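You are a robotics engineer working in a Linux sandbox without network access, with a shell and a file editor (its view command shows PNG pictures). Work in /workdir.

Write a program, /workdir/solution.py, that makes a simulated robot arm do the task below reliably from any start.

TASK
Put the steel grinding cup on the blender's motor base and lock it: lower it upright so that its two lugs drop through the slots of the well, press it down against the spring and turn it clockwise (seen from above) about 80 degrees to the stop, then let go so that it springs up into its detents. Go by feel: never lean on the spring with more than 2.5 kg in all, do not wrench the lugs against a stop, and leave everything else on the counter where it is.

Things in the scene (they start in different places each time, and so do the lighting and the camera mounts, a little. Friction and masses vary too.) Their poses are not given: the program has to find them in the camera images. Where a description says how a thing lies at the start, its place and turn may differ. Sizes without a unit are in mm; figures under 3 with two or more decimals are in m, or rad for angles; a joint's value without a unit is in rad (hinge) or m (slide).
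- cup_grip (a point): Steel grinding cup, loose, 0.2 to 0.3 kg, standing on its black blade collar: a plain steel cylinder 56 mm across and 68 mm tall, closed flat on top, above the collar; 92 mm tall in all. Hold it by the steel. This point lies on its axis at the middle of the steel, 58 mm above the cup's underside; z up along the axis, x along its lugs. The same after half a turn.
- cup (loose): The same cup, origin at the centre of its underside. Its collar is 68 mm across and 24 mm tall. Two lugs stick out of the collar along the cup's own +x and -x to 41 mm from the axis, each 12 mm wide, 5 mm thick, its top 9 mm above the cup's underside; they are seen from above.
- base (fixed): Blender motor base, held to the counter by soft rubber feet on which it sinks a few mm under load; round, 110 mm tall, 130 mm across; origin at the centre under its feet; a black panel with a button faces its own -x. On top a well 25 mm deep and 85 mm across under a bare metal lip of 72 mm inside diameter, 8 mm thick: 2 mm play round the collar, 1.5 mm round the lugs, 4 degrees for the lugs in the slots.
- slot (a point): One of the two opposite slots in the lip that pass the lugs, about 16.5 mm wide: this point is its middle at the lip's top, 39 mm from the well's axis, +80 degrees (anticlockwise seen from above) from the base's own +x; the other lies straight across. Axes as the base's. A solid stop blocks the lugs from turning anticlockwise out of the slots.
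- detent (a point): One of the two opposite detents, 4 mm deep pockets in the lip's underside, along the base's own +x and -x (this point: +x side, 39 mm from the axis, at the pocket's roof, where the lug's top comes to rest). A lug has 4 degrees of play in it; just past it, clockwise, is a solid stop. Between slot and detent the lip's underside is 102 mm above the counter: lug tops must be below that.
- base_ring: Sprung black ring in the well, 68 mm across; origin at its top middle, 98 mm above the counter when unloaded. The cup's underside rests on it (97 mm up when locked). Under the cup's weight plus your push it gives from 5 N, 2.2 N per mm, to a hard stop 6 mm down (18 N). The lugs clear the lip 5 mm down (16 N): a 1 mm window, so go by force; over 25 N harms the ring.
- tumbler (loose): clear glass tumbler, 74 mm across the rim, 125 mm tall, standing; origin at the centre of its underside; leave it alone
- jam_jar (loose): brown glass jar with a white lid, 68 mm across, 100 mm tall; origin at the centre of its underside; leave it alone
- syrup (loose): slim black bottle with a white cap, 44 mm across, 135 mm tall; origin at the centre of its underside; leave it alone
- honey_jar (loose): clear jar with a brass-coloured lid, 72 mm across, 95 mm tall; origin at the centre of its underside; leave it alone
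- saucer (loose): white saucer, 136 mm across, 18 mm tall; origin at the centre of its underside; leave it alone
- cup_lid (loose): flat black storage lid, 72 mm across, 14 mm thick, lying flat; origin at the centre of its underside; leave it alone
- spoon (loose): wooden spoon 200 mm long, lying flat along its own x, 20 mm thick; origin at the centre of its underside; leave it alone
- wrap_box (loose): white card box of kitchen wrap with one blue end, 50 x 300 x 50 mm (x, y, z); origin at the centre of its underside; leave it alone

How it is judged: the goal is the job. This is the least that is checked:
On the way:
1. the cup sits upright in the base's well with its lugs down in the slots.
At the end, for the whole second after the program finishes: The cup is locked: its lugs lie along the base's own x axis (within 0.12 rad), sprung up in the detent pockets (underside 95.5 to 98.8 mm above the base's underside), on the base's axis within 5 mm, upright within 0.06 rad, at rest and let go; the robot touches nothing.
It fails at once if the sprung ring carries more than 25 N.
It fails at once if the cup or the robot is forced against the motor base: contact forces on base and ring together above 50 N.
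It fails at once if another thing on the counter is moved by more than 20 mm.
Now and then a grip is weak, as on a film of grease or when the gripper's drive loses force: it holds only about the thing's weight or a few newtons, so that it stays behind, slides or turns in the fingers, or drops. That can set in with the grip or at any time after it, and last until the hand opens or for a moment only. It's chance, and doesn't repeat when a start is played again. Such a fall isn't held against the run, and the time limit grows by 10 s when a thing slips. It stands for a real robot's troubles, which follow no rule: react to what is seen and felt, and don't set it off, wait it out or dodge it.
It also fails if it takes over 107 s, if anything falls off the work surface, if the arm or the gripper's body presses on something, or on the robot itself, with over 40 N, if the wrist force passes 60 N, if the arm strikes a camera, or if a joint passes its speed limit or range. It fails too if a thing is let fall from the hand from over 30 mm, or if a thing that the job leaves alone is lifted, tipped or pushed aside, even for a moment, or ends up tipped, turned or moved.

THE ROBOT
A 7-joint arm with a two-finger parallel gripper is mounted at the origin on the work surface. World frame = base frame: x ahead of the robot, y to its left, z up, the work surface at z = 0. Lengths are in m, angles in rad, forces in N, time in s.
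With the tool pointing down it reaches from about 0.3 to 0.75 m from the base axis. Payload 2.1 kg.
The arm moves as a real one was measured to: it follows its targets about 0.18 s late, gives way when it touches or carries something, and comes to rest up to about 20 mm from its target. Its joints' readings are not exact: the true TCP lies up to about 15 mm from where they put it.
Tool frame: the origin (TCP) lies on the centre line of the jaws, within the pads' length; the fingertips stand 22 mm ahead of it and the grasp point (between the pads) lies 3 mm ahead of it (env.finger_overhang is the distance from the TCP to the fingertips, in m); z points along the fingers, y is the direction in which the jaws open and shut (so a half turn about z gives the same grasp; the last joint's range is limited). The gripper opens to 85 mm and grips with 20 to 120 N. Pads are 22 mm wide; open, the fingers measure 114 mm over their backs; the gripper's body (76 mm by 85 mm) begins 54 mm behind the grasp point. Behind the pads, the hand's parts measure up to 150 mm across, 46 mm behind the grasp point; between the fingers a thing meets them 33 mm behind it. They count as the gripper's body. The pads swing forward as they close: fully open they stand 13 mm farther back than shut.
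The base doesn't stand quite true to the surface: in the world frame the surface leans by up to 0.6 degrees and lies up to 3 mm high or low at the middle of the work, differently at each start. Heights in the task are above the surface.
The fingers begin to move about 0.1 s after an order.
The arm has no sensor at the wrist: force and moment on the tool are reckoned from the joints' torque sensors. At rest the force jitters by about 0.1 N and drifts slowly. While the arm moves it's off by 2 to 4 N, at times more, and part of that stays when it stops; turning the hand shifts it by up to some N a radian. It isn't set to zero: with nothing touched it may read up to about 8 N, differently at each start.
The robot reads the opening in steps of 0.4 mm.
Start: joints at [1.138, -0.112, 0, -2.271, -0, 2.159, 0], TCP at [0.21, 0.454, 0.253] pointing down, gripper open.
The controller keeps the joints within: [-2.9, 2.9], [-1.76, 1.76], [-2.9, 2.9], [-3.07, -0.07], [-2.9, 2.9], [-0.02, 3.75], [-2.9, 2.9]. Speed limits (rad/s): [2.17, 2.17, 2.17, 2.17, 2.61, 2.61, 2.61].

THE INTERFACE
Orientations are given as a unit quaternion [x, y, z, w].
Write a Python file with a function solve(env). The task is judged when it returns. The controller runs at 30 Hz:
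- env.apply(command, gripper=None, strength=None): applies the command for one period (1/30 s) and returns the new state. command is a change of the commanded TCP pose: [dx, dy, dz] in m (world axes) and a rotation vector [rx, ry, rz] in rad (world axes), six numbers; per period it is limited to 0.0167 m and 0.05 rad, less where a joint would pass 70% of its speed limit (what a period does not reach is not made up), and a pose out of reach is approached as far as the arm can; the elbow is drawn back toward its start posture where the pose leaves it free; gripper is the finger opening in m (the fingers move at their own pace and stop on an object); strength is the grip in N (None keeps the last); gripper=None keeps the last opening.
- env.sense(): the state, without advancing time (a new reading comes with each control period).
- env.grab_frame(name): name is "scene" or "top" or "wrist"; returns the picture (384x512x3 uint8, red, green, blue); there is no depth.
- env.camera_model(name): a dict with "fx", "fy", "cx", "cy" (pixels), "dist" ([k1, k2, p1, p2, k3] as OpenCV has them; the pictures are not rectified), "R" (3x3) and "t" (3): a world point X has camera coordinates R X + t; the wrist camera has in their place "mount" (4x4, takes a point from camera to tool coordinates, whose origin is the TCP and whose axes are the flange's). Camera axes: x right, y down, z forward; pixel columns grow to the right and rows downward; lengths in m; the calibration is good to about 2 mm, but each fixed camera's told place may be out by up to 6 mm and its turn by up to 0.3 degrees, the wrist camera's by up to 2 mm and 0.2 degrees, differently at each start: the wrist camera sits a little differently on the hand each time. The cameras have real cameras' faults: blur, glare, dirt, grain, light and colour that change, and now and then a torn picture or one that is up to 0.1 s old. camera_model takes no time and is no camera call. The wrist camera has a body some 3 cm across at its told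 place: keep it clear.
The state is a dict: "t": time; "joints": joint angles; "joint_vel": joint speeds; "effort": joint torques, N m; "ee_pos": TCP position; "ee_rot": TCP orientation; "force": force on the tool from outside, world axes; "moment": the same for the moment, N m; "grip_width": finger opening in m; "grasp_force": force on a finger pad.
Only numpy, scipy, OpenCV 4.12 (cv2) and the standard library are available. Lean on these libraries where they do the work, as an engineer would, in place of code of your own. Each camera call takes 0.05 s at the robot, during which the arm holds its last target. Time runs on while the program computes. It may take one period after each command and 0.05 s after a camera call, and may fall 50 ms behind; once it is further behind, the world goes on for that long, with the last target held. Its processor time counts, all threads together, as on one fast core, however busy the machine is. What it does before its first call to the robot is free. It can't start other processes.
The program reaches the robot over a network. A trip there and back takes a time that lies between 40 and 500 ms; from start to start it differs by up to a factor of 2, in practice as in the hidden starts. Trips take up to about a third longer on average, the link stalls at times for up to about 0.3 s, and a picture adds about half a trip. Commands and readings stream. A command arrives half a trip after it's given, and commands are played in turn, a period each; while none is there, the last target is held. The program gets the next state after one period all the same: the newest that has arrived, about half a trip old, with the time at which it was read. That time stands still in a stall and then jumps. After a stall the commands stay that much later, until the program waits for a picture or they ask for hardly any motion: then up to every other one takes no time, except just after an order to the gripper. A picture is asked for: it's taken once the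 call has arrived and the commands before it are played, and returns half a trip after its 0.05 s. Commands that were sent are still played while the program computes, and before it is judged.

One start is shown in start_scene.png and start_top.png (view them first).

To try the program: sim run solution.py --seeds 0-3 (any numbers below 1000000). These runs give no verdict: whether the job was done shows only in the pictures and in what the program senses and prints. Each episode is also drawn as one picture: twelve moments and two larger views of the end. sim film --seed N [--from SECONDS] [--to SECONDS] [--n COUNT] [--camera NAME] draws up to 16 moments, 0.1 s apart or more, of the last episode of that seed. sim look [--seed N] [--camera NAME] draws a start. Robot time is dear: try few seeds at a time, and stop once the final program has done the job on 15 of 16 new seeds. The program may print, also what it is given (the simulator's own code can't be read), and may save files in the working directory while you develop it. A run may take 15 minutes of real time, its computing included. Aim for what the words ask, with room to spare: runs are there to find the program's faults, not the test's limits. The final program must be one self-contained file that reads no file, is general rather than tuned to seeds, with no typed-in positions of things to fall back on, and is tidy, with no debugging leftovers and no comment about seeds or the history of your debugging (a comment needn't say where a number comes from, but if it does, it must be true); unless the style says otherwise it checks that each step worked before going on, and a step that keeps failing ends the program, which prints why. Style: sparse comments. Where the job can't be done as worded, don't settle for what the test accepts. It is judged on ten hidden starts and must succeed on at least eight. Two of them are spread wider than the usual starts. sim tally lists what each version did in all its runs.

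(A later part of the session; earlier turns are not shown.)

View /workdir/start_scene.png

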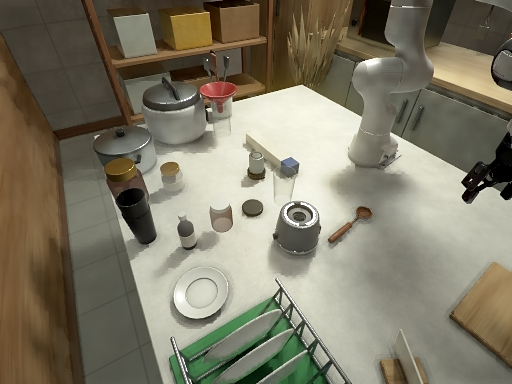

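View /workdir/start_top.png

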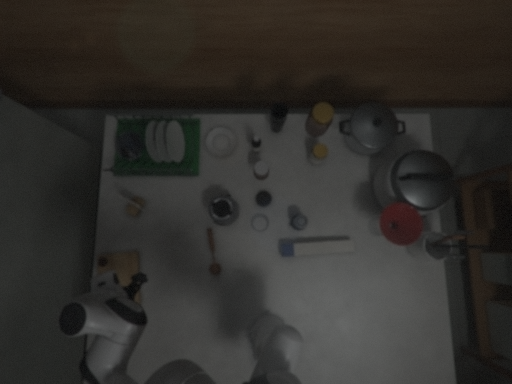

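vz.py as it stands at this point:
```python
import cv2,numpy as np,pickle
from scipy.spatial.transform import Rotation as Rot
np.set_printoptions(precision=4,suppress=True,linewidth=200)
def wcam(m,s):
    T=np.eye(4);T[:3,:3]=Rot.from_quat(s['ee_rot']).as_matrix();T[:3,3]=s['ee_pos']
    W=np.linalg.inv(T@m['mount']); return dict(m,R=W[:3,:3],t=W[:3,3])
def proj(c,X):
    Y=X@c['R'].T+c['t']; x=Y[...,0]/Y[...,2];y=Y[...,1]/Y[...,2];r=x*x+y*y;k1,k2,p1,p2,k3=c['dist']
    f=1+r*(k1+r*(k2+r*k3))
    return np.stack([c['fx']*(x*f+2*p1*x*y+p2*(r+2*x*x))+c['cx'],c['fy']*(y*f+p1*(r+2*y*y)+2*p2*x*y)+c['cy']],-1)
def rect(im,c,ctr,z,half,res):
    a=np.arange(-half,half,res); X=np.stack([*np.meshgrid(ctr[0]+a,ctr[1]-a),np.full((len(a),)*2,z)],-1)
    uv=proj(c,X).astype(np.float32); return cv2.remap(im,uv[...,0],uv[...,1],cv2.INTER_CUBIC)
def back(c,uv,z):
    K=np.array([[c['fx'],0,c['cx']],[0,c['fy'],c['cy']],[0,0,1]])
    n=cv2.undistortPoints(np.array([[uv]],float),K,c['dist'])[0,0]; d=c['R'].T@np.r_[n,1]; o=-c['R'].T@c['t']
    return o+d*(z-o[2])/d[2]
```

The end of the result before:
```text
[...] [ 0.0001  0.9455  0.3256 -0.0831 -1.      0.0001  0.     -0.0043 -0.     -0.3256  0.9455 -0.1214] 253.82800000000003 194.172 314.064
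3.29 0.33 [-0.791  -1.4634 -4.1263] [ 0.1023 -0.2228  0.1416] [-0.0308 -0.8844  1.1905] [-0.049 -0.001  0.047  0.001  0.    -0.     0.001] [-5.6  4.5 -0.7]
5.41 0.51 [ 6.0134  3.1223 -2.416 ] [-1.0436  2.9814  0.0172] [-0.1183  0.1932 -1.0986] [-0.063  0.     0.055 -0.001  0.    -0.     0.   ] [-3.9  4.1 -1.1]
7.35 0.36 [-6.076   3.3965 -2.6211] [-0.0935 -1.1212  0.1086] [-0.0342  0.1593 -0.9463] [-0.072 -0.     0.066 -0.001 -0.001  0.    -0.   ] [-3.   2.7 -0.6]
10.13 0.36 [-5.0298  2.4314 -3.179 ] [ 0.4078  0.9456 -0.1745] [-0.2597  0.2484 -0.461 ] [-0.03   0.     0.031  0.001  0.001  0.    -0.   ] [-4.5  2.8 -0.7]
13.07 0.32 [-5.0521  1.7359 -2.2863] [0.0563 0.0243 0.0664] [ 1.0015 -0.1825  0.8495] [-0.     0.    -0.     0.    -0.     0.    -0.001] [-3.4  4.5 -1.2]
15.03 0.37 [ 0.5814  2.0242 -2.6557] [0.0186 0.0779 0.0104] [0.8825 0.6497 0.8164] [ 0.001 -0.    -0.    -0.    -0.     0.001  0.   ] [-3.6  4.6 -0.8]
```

```bash
cd /workdir; cat > rec.py <<'E'

import pickle as _pk, time as _tm, traceback as _tb, builtins as _bi
class _Rec:
    def __init__(s,env):
        s.e=env; s.finger_overhang=env.finger_overhang; s.D={'log':[],'shots':[],'say':[],'cams':{n:env.camera_model(n) for n in('scene','top','wrist')}}
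    def apply(s,c,gripper=None,strength=None):
        st=s.e.apply(c,gripper=gripper,strength=strength); s.D['log'].append((np.array(c),gripper,st)); return st
    def sense(s): return s.e.sense()
    def camera_model(s,n): return s.e.camera_model(n)
    def grab_frame(s,n):
        im=s.e.grab_frame(n); s.D['shots'].append((im,s.e.sense(),n)); return im
_solve=solve
def solve(env):
    np.set_printoptions(precision=4,suppress=True,linewidth=200)
    r=_Rec(env)
    def say(*a):
        t=r.D['log'][-1][2]['t'] if r.D['log'] else 0
        r.D['say'].append((t,a)); _bi.print('%.1f'%t,*a)
    globals()['print']=say
    try: _solve(r)
    except Exception: _bi.print(_tb.format_exc())
    n='d/r_%05d.pkl'%(int(abs(r.D['cams']['scene']['t'][0])*1e7)%100000); _bi.print(n); _pk.dump(r.D,open(n,'wb'))
E
cat > lib3.py <<'E'
import numpy as np, cv2
from scipy import ndimage as ndi
from scipy.optimize import least_squares
from scipy.spatial.transform import Rotation as Rot
E
sed -n '/^def wcam/,/^def down/p' probe2.py >> lib3.py
cat >> lib3.py <<'E'
def samp(g,c,X):
    uv=proj(c,X); return ndi.map_coordinates(g,[uv[...,1],uv[...,0]],order=1,mode='nearest')
A=np.linspace(0,2*np.pi,72,endpoint=False);U=np.c_[np.cos(A),np.sin(A),0*A]
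def gray(im): return cv2.cvtColor(im,cv2.COLOR_RGB2GRAY).astype(np.float32)
def refind(im,c,p,rr,vv):
    global XS,YS
    XS=p[0]+np.arange(-.08,.08,.002);YS=p[1]+np.arange(-.08,.08,.002)
    S=smap(im,c,p[2],rr,vv)[30:50,30:50];j,i=np.unravel_index(S.argmax(),S.shape);return np.array([XS[i+30],YS[j+30],p[2]])
def circ(g,c,p,R,kind):
    p=p.copy();o=-c['R'].T@c['t']
    for w in(.005,.003,.002):
        d=np.arange(-w,w,.0001);S=lambda r:ndi.gaussian_filter1d(samp(g,c,p+U[:,None]*(r+d)[None,:,None]),6,axis=1,order=1)
        G=np.minimum(S(R+.0021),-S(R-.0021)) if kind else S(R)
        e=R+d[G.argmax(1)];x=least_squares(lambda x:(e-x[2]-U[:,:2]@x[:2])*1e3,[0,0,R],loss='cauchy',f_scale=.3).x
        p[:2]+=x[:2];p=o+(p-o)*R/x[2]
    return p
def notch(g,c,p,r0,r1,hw,angs):
    t=np.radians(np.arange(0,360,.5));r=np.linspace(r0,r1,6)
    I=np.log(8+samp(g,c,p+np.c_[np.cos(t),np.sin(t),0*t][:,None]*r[None,:,None])).mean(1)
    G=ndi.gaussian_filter1d(I,3,order=1,mode='wrap');S=np.roll(G,-2*hw)-np.roll(G,2*hw)
    if angs is None: S=S+np.roll(S,360)
    else: S[np.cos(t-angs)<.3]=-9
    return t[S.argmax()]
E
cat > probe3.py <<'E'
def solve(env):
    s=env.sense();cams={n:env.camera_model(n) for n in('scene','top','wrist')}
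    F=[(env.grab_frame(n),cams[n]) for n in('scene','top')]
    P=np.array(s['ee_pos']); R=Rot.from_quat(s['ee_rot'])
    def step(dp=np.zeros(3),dr=np.zeros(3),**k):
        nonlocal P,R,s
        P=P+dp;R=Rot.from_rotvec(dr)*R;s=env.apply(np.r_[dp,dr],**k)
    def shot():
        im=env.grab_frame('wrist');return im,wcam(cams['wrist'],env.sense())
    def move(p,r,T,w=18):
        n=int(T*30); dp=np.array(p)-P; dr=(r*R.inv()).as_rotvec()
        u=np.linspace(0,1,n+1); u=np.diff(u*u*u*(10-15*u+6*u*u))
        for k in list(u)+[0]*w: step(dp*k,dr*k)
        return shot()
    def servo(p,r,T):
        for i in range(int(T*30)):
            e=p-s['ee_pos'];er=(r*Rot.from_quat(s['ee_rot']).inv()).as_rotvec()
            step(e*1.2/30,er*1.2/30)
            if i%15==14: print('servo',e*1e3,er*57.3)
    V=[move([.5,.2,.35],down(0),1.8),move([.5,-.1,.35],down(0),1.3)]+F
    BT=([0,34,38,45,49,53],[0,0,1,1,.5,.5]);CT=([0,15,19,23,26],[1,1,0,1,1])
    b=best(V,.11,*BT)+[0,0,.11];c=best(V,.092,*CT)+[0,0,.092];print(b,c)
    def lookb(v):
        nonlocal b
        b=circ(gray(v[0]),v[1],refind(*v,b,*BT),.036,0);a=notch(gray(v[0]),v[1],b,.038,.043,12,None)%np.pi;print('base',b,a*57.3);return a
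    def lookc(v):
        nonlocal c
        c=circ(gray(v[0]),v[1],refind(*v,c,*CT),.018,1);a=notch(gray(v[0]),v[1],c-[0,0,.085],.037,.040,9,np.pi)-np.pi;print('cup',c,a*57.3);return a
    sl=lookb(move(b+[0,0,.14],down(0),1.2));lookb(move(b+[0,0,.14],down(sl),1.5));sl=lookb(move(b+[0,0,.075],down(sl),1))
    move(b+[0,0,.14],down(sl),.6,0)
    lookc(move(c+[0,0,.15],down(0),2));a=lookc(move(c+[0,0,.06],down(0),1));a=lookc(move(c+[0,0,.03],down(a),1))
    g=c+[0,0,-.024];move(g,down(a),1);servo(g,down(a),2);lookc(shot())
    for i in range(40): step(gripper=0,strength=80)
    print(s);lookc(shot());g=s['ee_pos'];print('tcp',g)
    move(P+[0,0,.04],R,.8);move(P+[0,0,.14],R,1)
    move(b+[0,0,.14],down(sl),2)
    h=b+[0,0,.082];move(h,down(sl),1);servo(h,down(sl),3);shot()
    servo(h+[.002,.002,0],down(sl),3);shot();servo(h,down(sl),3);shot()
    print(s['force'],s['moment']);move(P,down(sl-1.45),2.5,30);print(s['force'],s['moment'])
E
cat lib3.py probe3.py rec.py > t.py; sim run t.py --seeds 1
```

```text
seed 1: ran (47.95 s, 0.27 s of it while the program computed)
  peaks (forces smoothed over 0.04 s; joint_speed as a share of its limit): {'wrist_N': 4.5, 'joint_speed': 0.57}
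  printed:
    5.0 1.8220183
    5.0 0.7602145
    5.0 [0.468 0.104 0.11 ] [ 0.588 -0.27   0.092]
    7.3 base [0.4706 0.1024 0.1157] 81.00596657281281
    9.6 base [0.4703 0.1062 0.1151] 80.50592974211644
    11.5 base [0.4691 0.1075 0.116 ] 80.50592974211644
    15.2 cup [ 0.577  -0.2611  0.1045] 27.00198885760427
    17.1 cup [ 0.5771 -0.2593  0.1027] 28.502099349693406
    18.9 cup [ 0.5777 -0.258   0.1029] 28.002062518997036
    21.5 servo [ 0.4634 -3.2223  1.476 ] [-0.5963 -0.3479  4.5942]
    22.0 servo [-0.3859 -1.4459  0.992 ] [-0.2364 -0.131   1.955 ]
    22.6 servo [-0.5807 -0.1982  0.767 ] [-0.0926 -0.0262  0.4882]
    23.1 servo [-0.7461 -0.0834  0.7015] [-0.064   0.0096  0.0423]
    23.1 cup [ 0.578  -0.2562  0.1015] 27.50202568830064
    24.6 {'t': 24.6333, 'joints': array([-0.4144,  0.5142, -0.0051, -1.8955,  0.0055,  2.4105, -0.9134]), 'joint_vel': array([ 0.0004, -0.0002,  0.0003,  0.0006, -0.0003, -0.0007, -0.0007]), 'effort': array([  2.9851, -46.149 ,   4.2393,  21.6337,  -0.411 ,   3.3851,  -0.8524]), 'ee_pos': array([ 0.5787, -0.2577,  0.0787]), 'ee_rot': array([ 0.9701,  0.2428,  0.0007, -0.0002]), 'force': array([-2.5419, -4.3911, -1.7898]), 'moment': array([-0.1565,  0.2591, -0.3417]), 'grasp_force': 84.35145020484924, 'grip_width': 0.054740000000000004}
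    24.6 cup [ 0.5794 -0.2588  0.1028] 24.501804704122396
    24.6 tcp [ 0.5787 -0.2577  0.0787]
    33.6 servo [ 2.8702 -2.4021  3.8267] [-0.5065 -1.1786  4.5527]
    34.1 servo [ 0.1571 -1.2331  2.9954] [-0.235  -0.5494  1.9468]
    34.6 servo [-1.05   -0.6077  2.6042] [-0.0847 -0.2723  0.5073]
    35.1 servo [-1.3766 -0.4086  2.4739] [-0.0069 -0.1893  0.0597]
    35.6 servo [-1.8142 -0.4027  0.9724] [-0.0033 -0.0056 -0.0303]
    36.1 servo [-2.1322 -0.4199 -0.1603] [-0.0241  0.127  -0.0624]
    36.8 servo [ 0.4712  1.473  -0.221 ] [-0.0274  0.1218 -0.107 ]
    37.3 servo [ 0.6452  0.7223 -0.2283] [-0.0415  0.1194 -0.2018]
    37.8 servo [ 0.7019  0.4475 -0.2308] [-0.0496  0.1184 -0.2444]
    38.3 servo [ 0.7174  0.3694 -0.2393] [-0.0558  0.1175 -0.262 ]
    38.8 servo [ 0.7254  0.3429 -0.2453] [-0.0602  0.1172 -0.2743]
    39.3 servo [ 0.7178  0.3516 -0.2501] [-0.0649  0.1168 -0.2792]
    40.1 servo [-1.3346 -1.4077 -0.2548] [-0.0635  0.1169 -0.2642]
    40.6 servo [-1.514  -0.645  -0.2557] [-0.0549  0.1195 -0.194 ]
    41.1 servo [-1.5735 -0.3577 -0.2557] [-0.0539  0.1193 -0.1689]
    41.6 servo [-1.5045 -0.2684 -0.1741] [-0.0519  0.1087 -0.1665]
    42.1 servo [-0.9805 -0.1472  0.3233] [-0.0379  0.0432 -0.1685]
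    42.6 servo [-0.7279 -0.0804  0.5695] [-0.0315  0.0108 -0.1706]
    42.6 [ 0.3338 -2.6969 -2.6115] [-0.1764 -0.0138 -0.1204]
    46.3 [-4.9143 -4.0123 -3.9122] [-0.0531  0.3306 -0.4661]
    d/r_14979.pkl
seed 1 drawn, picture: /workdir/pics/film_6_1.png
1 run
```

```bash
cd /workdir; python3 -c "
from vz import *
D=pickle.load(open('d/r_14979.pkl','rb'));S=D['shots'];print(len(S))
for i,s in enumerate(S): print(i,s[1]['t'],s[1]['ee_pos'])
im=[np.clip((S[i][0]/255.)**.7*1.3*255,0,255).astype(np.uint8) for i in (6,12,13,14,15,16,18,21,22) if i<len(S)]
im+=[im[0]]*(9-len(im))
cv2.imwrite('m.png',cv2.resize(np.vstack([np.hstack(im[3*i:3*i+3]) for i in range(3)])[:,:,::-1],None,fx=1.3,fy=1.3,interpolation=cv2.INTER_CUBIC))
for c,g,s in D['log'][-110::5]: print(round(s['t'],2),s['ee_pos'],s['joints'][6].round(3),s['force'].round(2),s['moment'].round(3))
"
```

View /workdir/m.png

```text
22
0 0.1667 [0.2096 0.4536 0.2505]
1 0.3917 [0.2096 0.4536 0.2505]
2 3.0583 [0.499  0.1986 0.346 ]
3 5.2167 [ 0.502  -0.0986  0.3501]
4 7.55 [0.4668 0.1028 0.2508]
5 9.9 [0.4671 0.1014 0.2506]
6 11.75 [0.4689 0.1056 0.1894]
7 12.6 [0.4719 0.1075 0.2484]
8 15.4417 [ 0.5859 -0.2676  0.2384]
9 17.35 [ 0.5777 -0.2584  0.1614]
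10 19.2 [ 0.5773 -0.255   0.1322]
11 21.0417 [ 0.5766 -0.2547  0.0773]
12 23.3 [ 0.5785 -0.258   0.0783]
13 24.8833 [ 0.5787 -0.2577  0.0787]
14 26.5167 [ 0.5815 -0.2588  0.1133]
15 28.35 [ 0.5784 -0.2568  0.2556]
16 31.2167 [0.4704 0.1087 0.249 ]
17 33.075 [0.4652 0.11   0.1939]
18 36.3167 [0.471  0.1078 0.1982]
19 39.5833 [0.4704 0.1092 0.1983]
20 42.8417 [0.4698 0.1076 0.1974]
21 46.5917 [0.4702 0.1055 0.1974]
42.45 [0.4699 0.1076 0.1975] -1.186 [ 0.18 -2.61 -2.52] [-0.168 -0.01  -0.124]
42.88 [0.4698 0.1076 0.1974] -1.186 [ 0.25 -2.68 -2.81] [-0.179 -0.012 -0.118]
43.02 [0.4698 0.1076 0.1974] -1.186 [-0.03 -2.65 -2.75] [-0.183 -0.004 -0.115]
43.21 [0.4698 0.1075 0.1974] -1.186 [ 0.27 -2.39 -2.88] [-0.178 -0.005 -0.113]
43.38 [0.4698 0.1073 0.1974] -1.18 [ 0.25 -2.83 -3.  ] [-0.19  -0.008 -0.112]
43.54 [0.4699 0.1073 0.1974] -1.147 [ 0.96 -2.74 -3.47] [-0.212 -0.007 -0.186]
43.71 [0.4699 0.1073 0.1974] -1.08 [ 1.15 -3.59 -3.91] [-0.295  0.041 -0.227]
43.87 [0.4699 0.1073 0.1974] -0.98 [ 1.33 -4.08 -3.41] [-0.243  0.019 -0.295]
44.02 [0.4699 0.1072 0.1974] -0.85 [ 0.3  -4.4  -2.81] [-0.217  0.033 -0.284]
44.21 [0.4698 0.1073 0.1974] -0.668 [-0.64 -4.03 -3.11] [-0.226  0.095 -0.259]
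44.38 [0.4698 0.1077 0.1974] -0.485 [-1.78 -4.13 -4.1 ] [-0.223  0.221 -0.254]
44.54 [0.4698 0.1075 0.1974] -0.3 [-2.28 -5.09 -4.8 ] [-0.24   0.323 -0.378]
44.71 [0.4699 0.1068 0.1974] -0.125 [-2.81 -4.73 -5.61] [-0.182  0.407 -0.38 ]
44.87 [0.4701 0.1063 0.1974] 0.022 [-3.87 -5.25 -4.56] [-0.154  0.364 -0.473]
45.04 [0.4701 0.1059 0.1974] 0.152 [-4.38 -4.43 -3.83] [-0.115  0.323 -0.46 ]
45.21 [0.4702 0.1056 0.1974] 0.239 [-5.28 -4.35 -3.77] [-0.088  0.348 -0.48 ]
45.38 [0.4702 0.1055 0.1974] 0.289 [-4.74 -3.98 -3.49] [-0.068  0.313 -0.442]
45.54 [0.4702 0.1055 0.1974] 0.31 [-4.61 -3.6  -3.76] [-0.047  0.323 -0.434]
45.71 [0.4702 0.1055 0.1974] 0.316 [-4.51 -3.91 -3.68] [-0.064  0.335 -0.457]
45.88 [0.4702 0.1055 0.1974] 0.317 [-4.89 -4.04 -3.69] [-0.057  0.335 -0.458]
46.04 [0.4702 0.1055 0.1974] 0.317 [-4.69 -4.14 -3.68] [-0.053  0.334 -0.462]
46.21 [0.4702 0.1055 0.1974] 0.317 [-4.96 -4.23 -3.94] [-0.056  0.337 -0.461]
```

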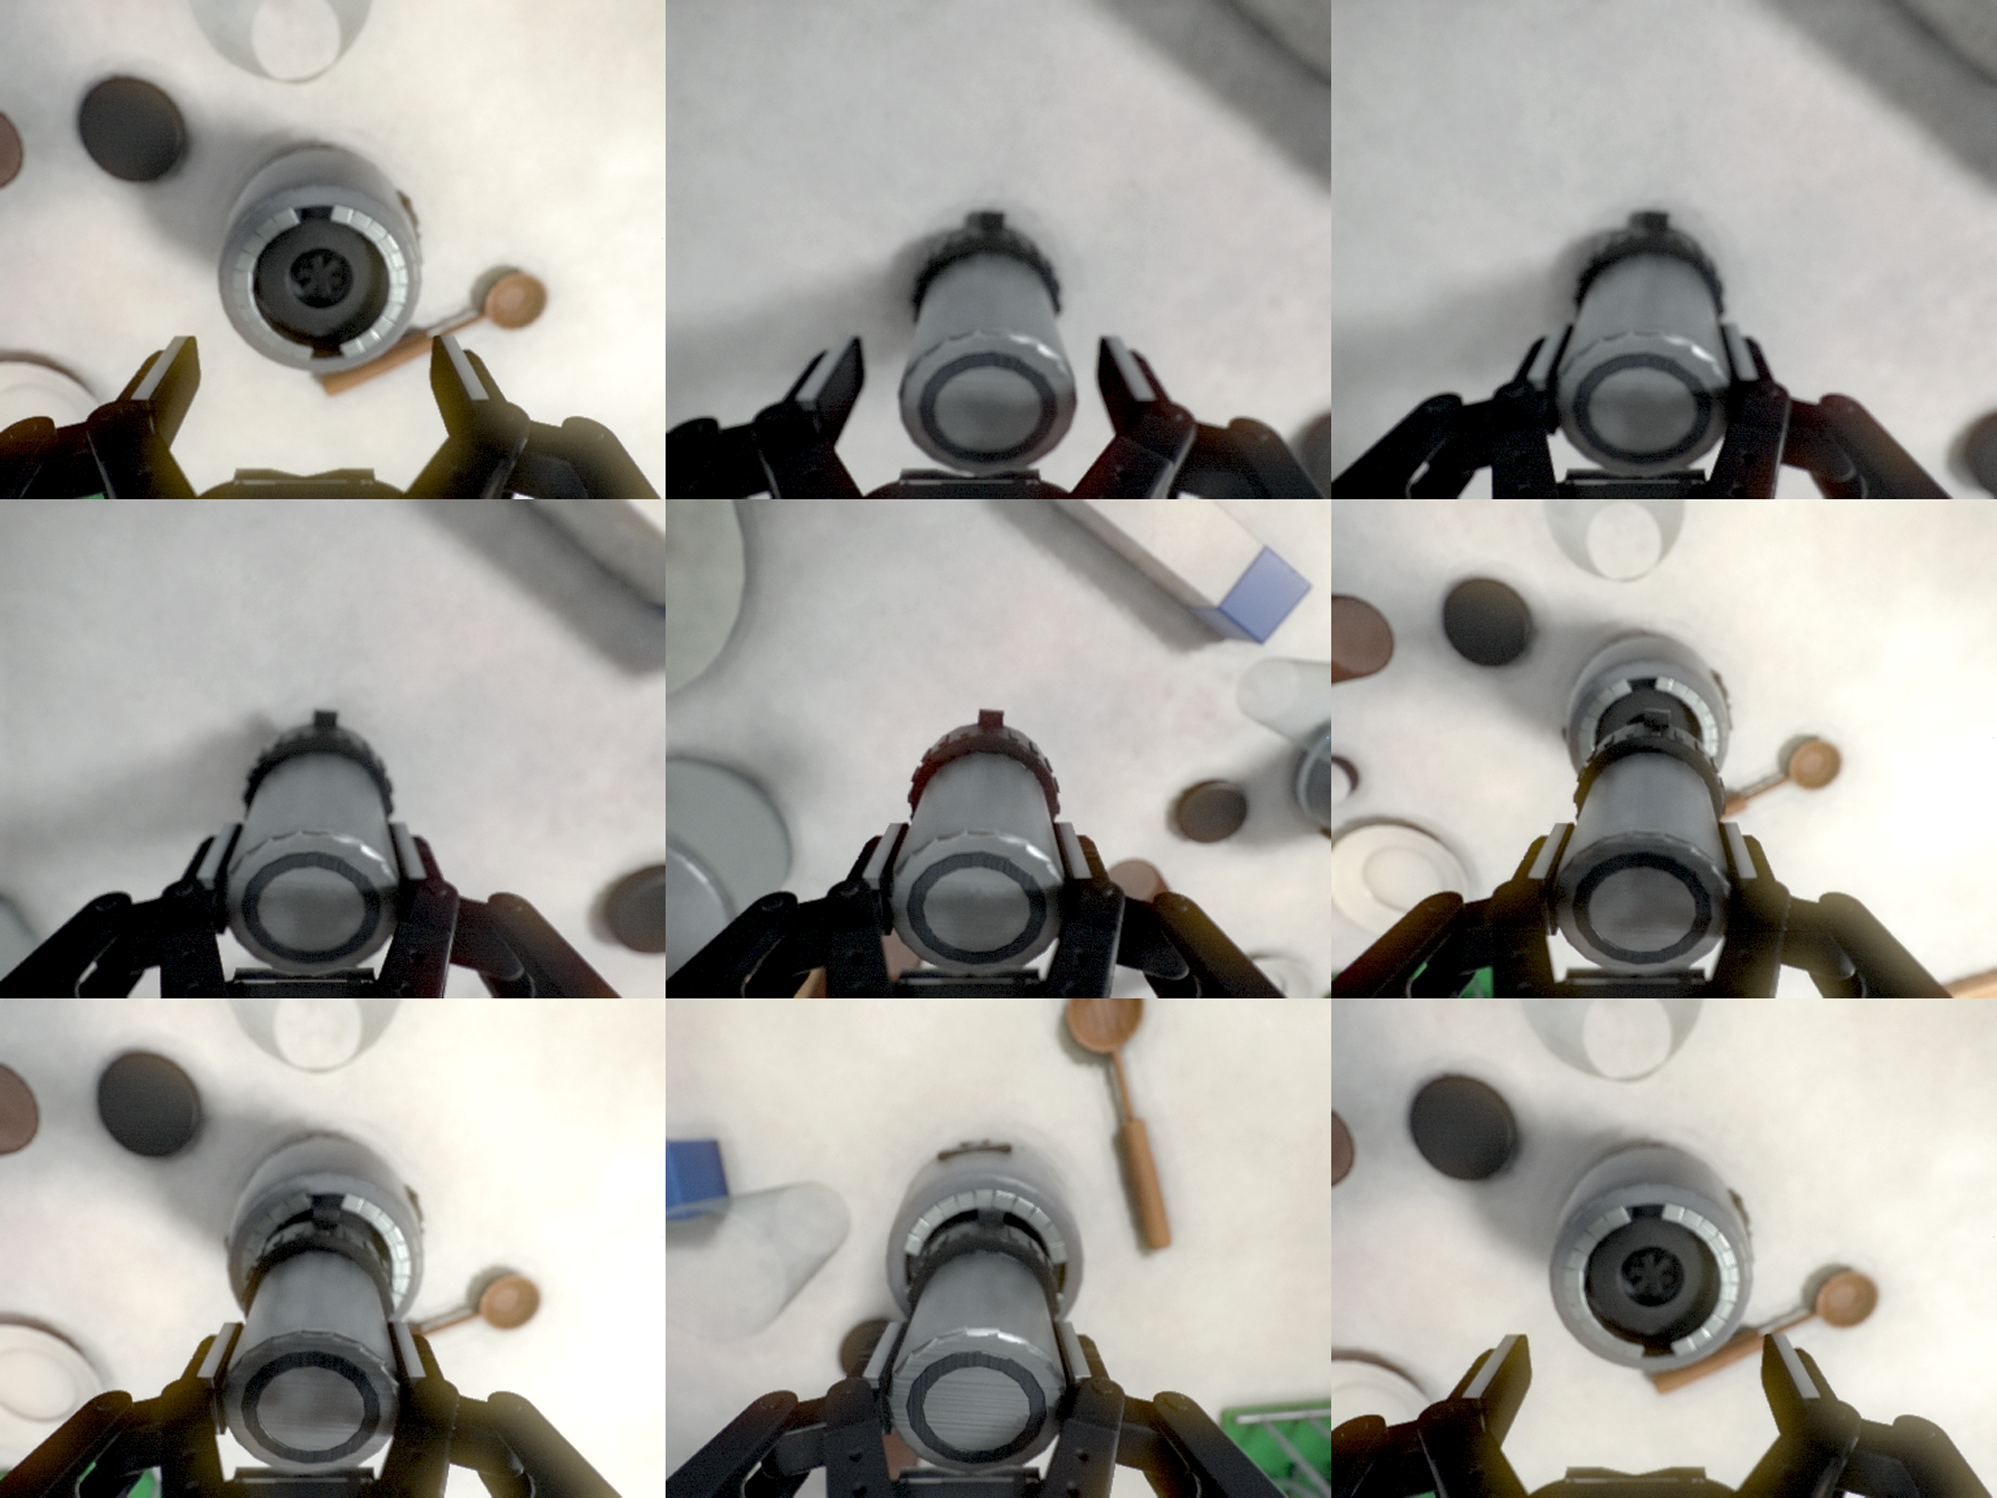

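```bash
cd /workdir; cat > a1.py <<'E'
exec(open('lib3.py').read())
from vz import rect
import pickle
np.set_printoptions(precision=4,suppress=True,linewidth=200)
D=pickle.load(open('d/r_14979.pkl','rb'));S=D['shots'];m=D['cams']['wrist']
c0=wcam(m,{'ee_rot':[1,0,0,0],'ee_pos':[0,0,0]})
out=[]
for i in(12,13,14,15,16,18,21):
    p=circ(gray(S[i][0]),c0,np.array([0,0,.024]),.018,1);p=circ(gray(S[i][0]),c0,p,.018,1);print(i,p*1e3)
    if i in(14,15,18,21):
        im=np.clip((S[i][0]/255.)**.6*1.4*255,0,255).astype(np.uint8)
        k=8;x0,y0=170,135;z=cv2.resize(im[y0:y0+120,x0:x0+160],None,fx=k*.75,fy=k*.75,interpolation=cv2.INTER_CUBIC);k=6
        def dr(X,col):
            for u in proj(c0,X): cv2.circle(z,(int((u[0]-x0+.5)*k),int((u[1]-y0+.5)*k)),1,col,-1)
        dr(p+U*.034-[0,0,.092],(255,0,0));dr(p+U*.034-[0,0,.068],(0,255,0));dr(p+U*.028-[0,0,.068],(0,255,255))
        dr(p+np.array([[-.041,y,zz-.092] for y in np.linspace(-.006,.006,5) for zz in(.004,.009)]),(255,255,0))
        out.append(z)
cv2.imwrite('m.png',np.vstack([np.hstack(out[:2]),np.hstack(out[2:])])[:,:,::-1])
E
python3 a1.py
```

View /workdir/m.png

```text
12 [ 0.462   1.7822 23.2588]
13 [ 0.1088 -1.3661 24.1322]
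14 [ 0.2403 -1.4218 23.9291]
15 [ 0.3208 -1.4027 23.8625]
16 [-0.2106 -1.5236 24.321 ]
18 [-0.0129 -1.5435 24.1861]
21 [ 0.0743 -1.4113 24.3147]
```

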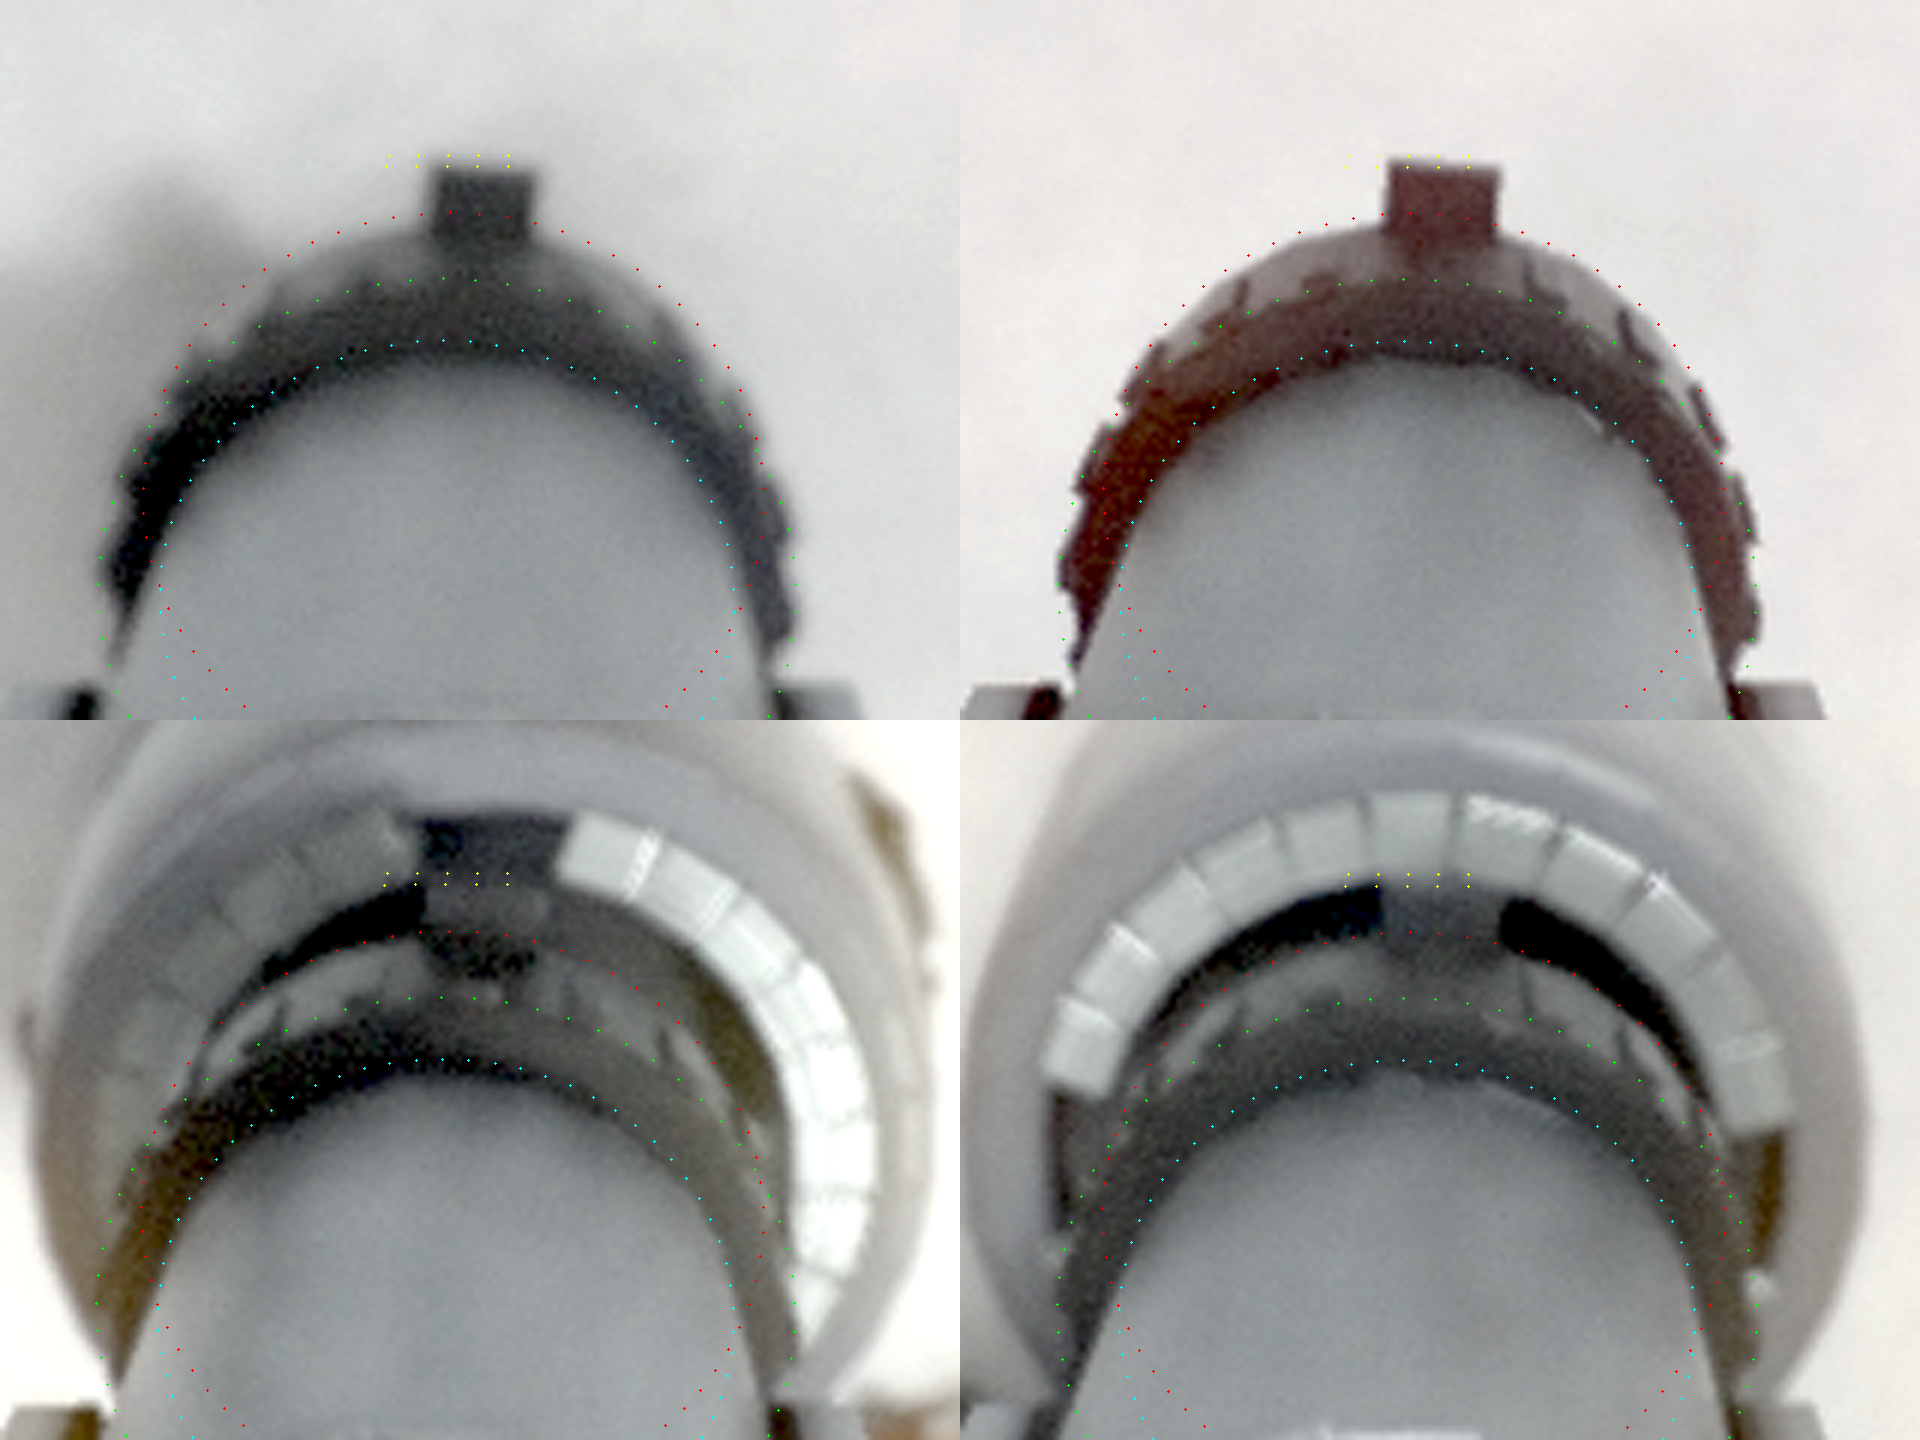

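```bash
cd /workdir; cat > kin.py <<'E'
from vz import *
DH=[(0,.333,0),(0,0,-1),(0,.316,1),(.0825,0,1),(-.0825,.384,-1),(0,0,1),(.088,0,1)]
def fk(q):
    T=np.eye(4);Z=[];O=[]
    for (a,d,al),t in zip(DH,q):
        M=np.eye(4);M[:3,:3]=Rot.from_euler('XZ',[al*np.pi/2,t]).as_matrix();M[:3,3]=[a,-np.sin(al*np.pi/2)*d,np.cos(al*np.pi/2)*d];T=T@M;Z.append(T[:3,2]);O.append(T[:3,3])
    return T,np.array(Z),np.array(O)
def jac(s):
    T,Z,O=fk(s['joints']);return np.vstack([np.cross(Z,s['ee_pos']-O).T,Z.T])
def plot(series,fn='m.png',W=1800,H=190):
    ims=[]
    for name,t,ys in series:
        im=np.full((H,W,3),255,np.uint8);ys=[np.asarray(y) for y in ys];lo=min(y.min() for y in ys);hi=max(y.max() for y in ys)+1e-9;t=np.asarray(t)
        X=lambda v:(60+(v-t.min())/(t.max()-t.min())*(W-70));Y=lambda v:H-12-(v-lo)/(hi-lo)*(H-24)
        st=10**np.floor(np.log10((hi-lo)/2));st*=1 if (hi-lo)/st<8 else 2
        for v in np.arange(np.ceil(lo/st)*st,hi,st): cv2.line(im,(60,int(Y(v))),(W,int(Y(v))),(225,)*3);cv2.putText(im,'%.4g'%round(v,6),(2,int(Y(v))+4),0,.4,(0,0,0))
        sp=max(1,round((t.max()-t.min())/30))
        for v in np.arange(np.ceil(t.min()),t.max(),sp): cv2.line(im,(int(X(v)),0),(int(X(v)),H),(225,)*3);cv2.putText(im,'%.4g'%v,(int(X(v)),H-2),0,.4,(0,0,0))
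        for y,c in zip(ys,[(0,0,220),(0,150,0),(220,0,0),(0,0,0)]): cv2.polylines(im,[np.c_[X(t),Y(y)].astype(np.int32)],False,c,1,cv2.LINE_AA)
        cv2.putText(im,name,(70,14),0,.5,(0,0,0));im[-1]=0;ims.append(im)
    cv2.imwrite(fn,np.vstack(ims))
def cmds(D):
    s=D['log'][0][2];P=s['ee_pos'].copy();R=Rot.from_quat(s['ee_rot']);o=[]
    for c,g,s in D['log']:
        r=c[3:]*min(1,.05/max(np.linalg.norm(c[3:]),1e-9));P=P+c[:3];R=Rot.from_rotvec(r)*R;o.append((P,R))
    return o
E
python3 -c "
from kin import *
D=pickle.load(open('d/r_14979.pkl','rb'));L=D['log'];C=cmds(D)
for i in (0,500,1000):
  s=L[i][2];T,_,_=fk(s['joints']);print(T[:3,:3].T@(s['ee_pos']-T[:3,3]))
t=np.array([s['t'] for _,_,s in L]);Q=np.array([s['joints'] for _,_,s in L])
E=np.array([np.linalg.lstsq(jac(s)[:,[0,1,3,4,5,6]],np.r_[P-s['ee_pos'],(R*Rot.from_quat(s['ee_rot']).inv()).as_rotvec()],rcond=None)[0] for (P,R),(_,_,s) in zip(C,L)])
k=(t>32.3)&(t<43)
plot([('j%d err(red) pos(green) mrad'%(j+1),t[k],[np.clip(E[k,n]*1e3,-40,40),np.clip((Q[k,j]+(Q[k,2] if j==0 else 0)-Q[k,j][-1]-(Q[k,2][-1] if j==0 else 0))*1e3,-40,40)]) for n,j in enumerate([0,1,3,4,5,6])])
for im,s,_ in D['shots']:
  i=max(0,np.searchsorted(t,s['t'])-1);print(s['t'],(E[i]*1e3).round(1))
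"
```

View /workdir/m.png

```text
[ 0.     -0.      0.2584]
[ 0.     -0.      0.2584]
[ 0.     -0.      0.2584]
0.1667 [-0. -0. -0. -0. -0.  0.]
0.3917 [-0. -0. -0. -0. -0.  0.]
3.0583 [ -2.3  13.4  29.2   9.2 -30.2  15.6]
5.2167 [ -4.7  -0.7   3.   -3.1 -10.3 -21.7]
7.55 [-3.4 -1.4 -6.1 14.9 14.9 11.9]
9.9 [  0.1  -2.4   8.9   1.3  -0.7 -20.3]
11.75 [ -2.5  -6.4  -9.4   9.8  19.3 -18.1]
12.6 [   0.8  -86.    38.7    6.5 -116.1   -4.2]
15.4417 [ -3.7  15.8  34.7   3.6 -32.2  17. ]
17.35 [  0.3  -8.9  -8.3 -18.2  10.7  24.5]
19.2 [ -3.   -3.2  -6.6 -14.9  15.3 -17.9]
21.0417 [ -1.6  -3.   -3.1 -13.6  11.9  -7.4]
23.3 [ -3.7 -10.5 -11.2 -15.1  13.7 -17.8]
24.8833 [ -4.3  -9.4 -10.5 -15.2  12.9 -16. ]
26.5167 [ -4.3 -17.6  -2.5 -15.  -20.  -15.9]
28.35 [ -3.9   2.   19.7 -14.  -22.3 -17.7]
31.2167 [ -1.6 -33.3 -22.7   8.6  18.9 -24. ]
33.075 [ -0.1 -10.8  -5.1 -20.5  16.1  -1.2]
36.3167 [ -1.1 -37.9 -24.9 -21.   11.6  -9.9]
39.5833 [  1.  -22.4  -7.4 -25.7   1.5  12.5]
42.8417 [  2.3 -32.5 -16.2 -28.1  -4.5  25.9]
46.5917 [ -1.9 -25.6  -4.8   3.8 -20.9  16. ]
```

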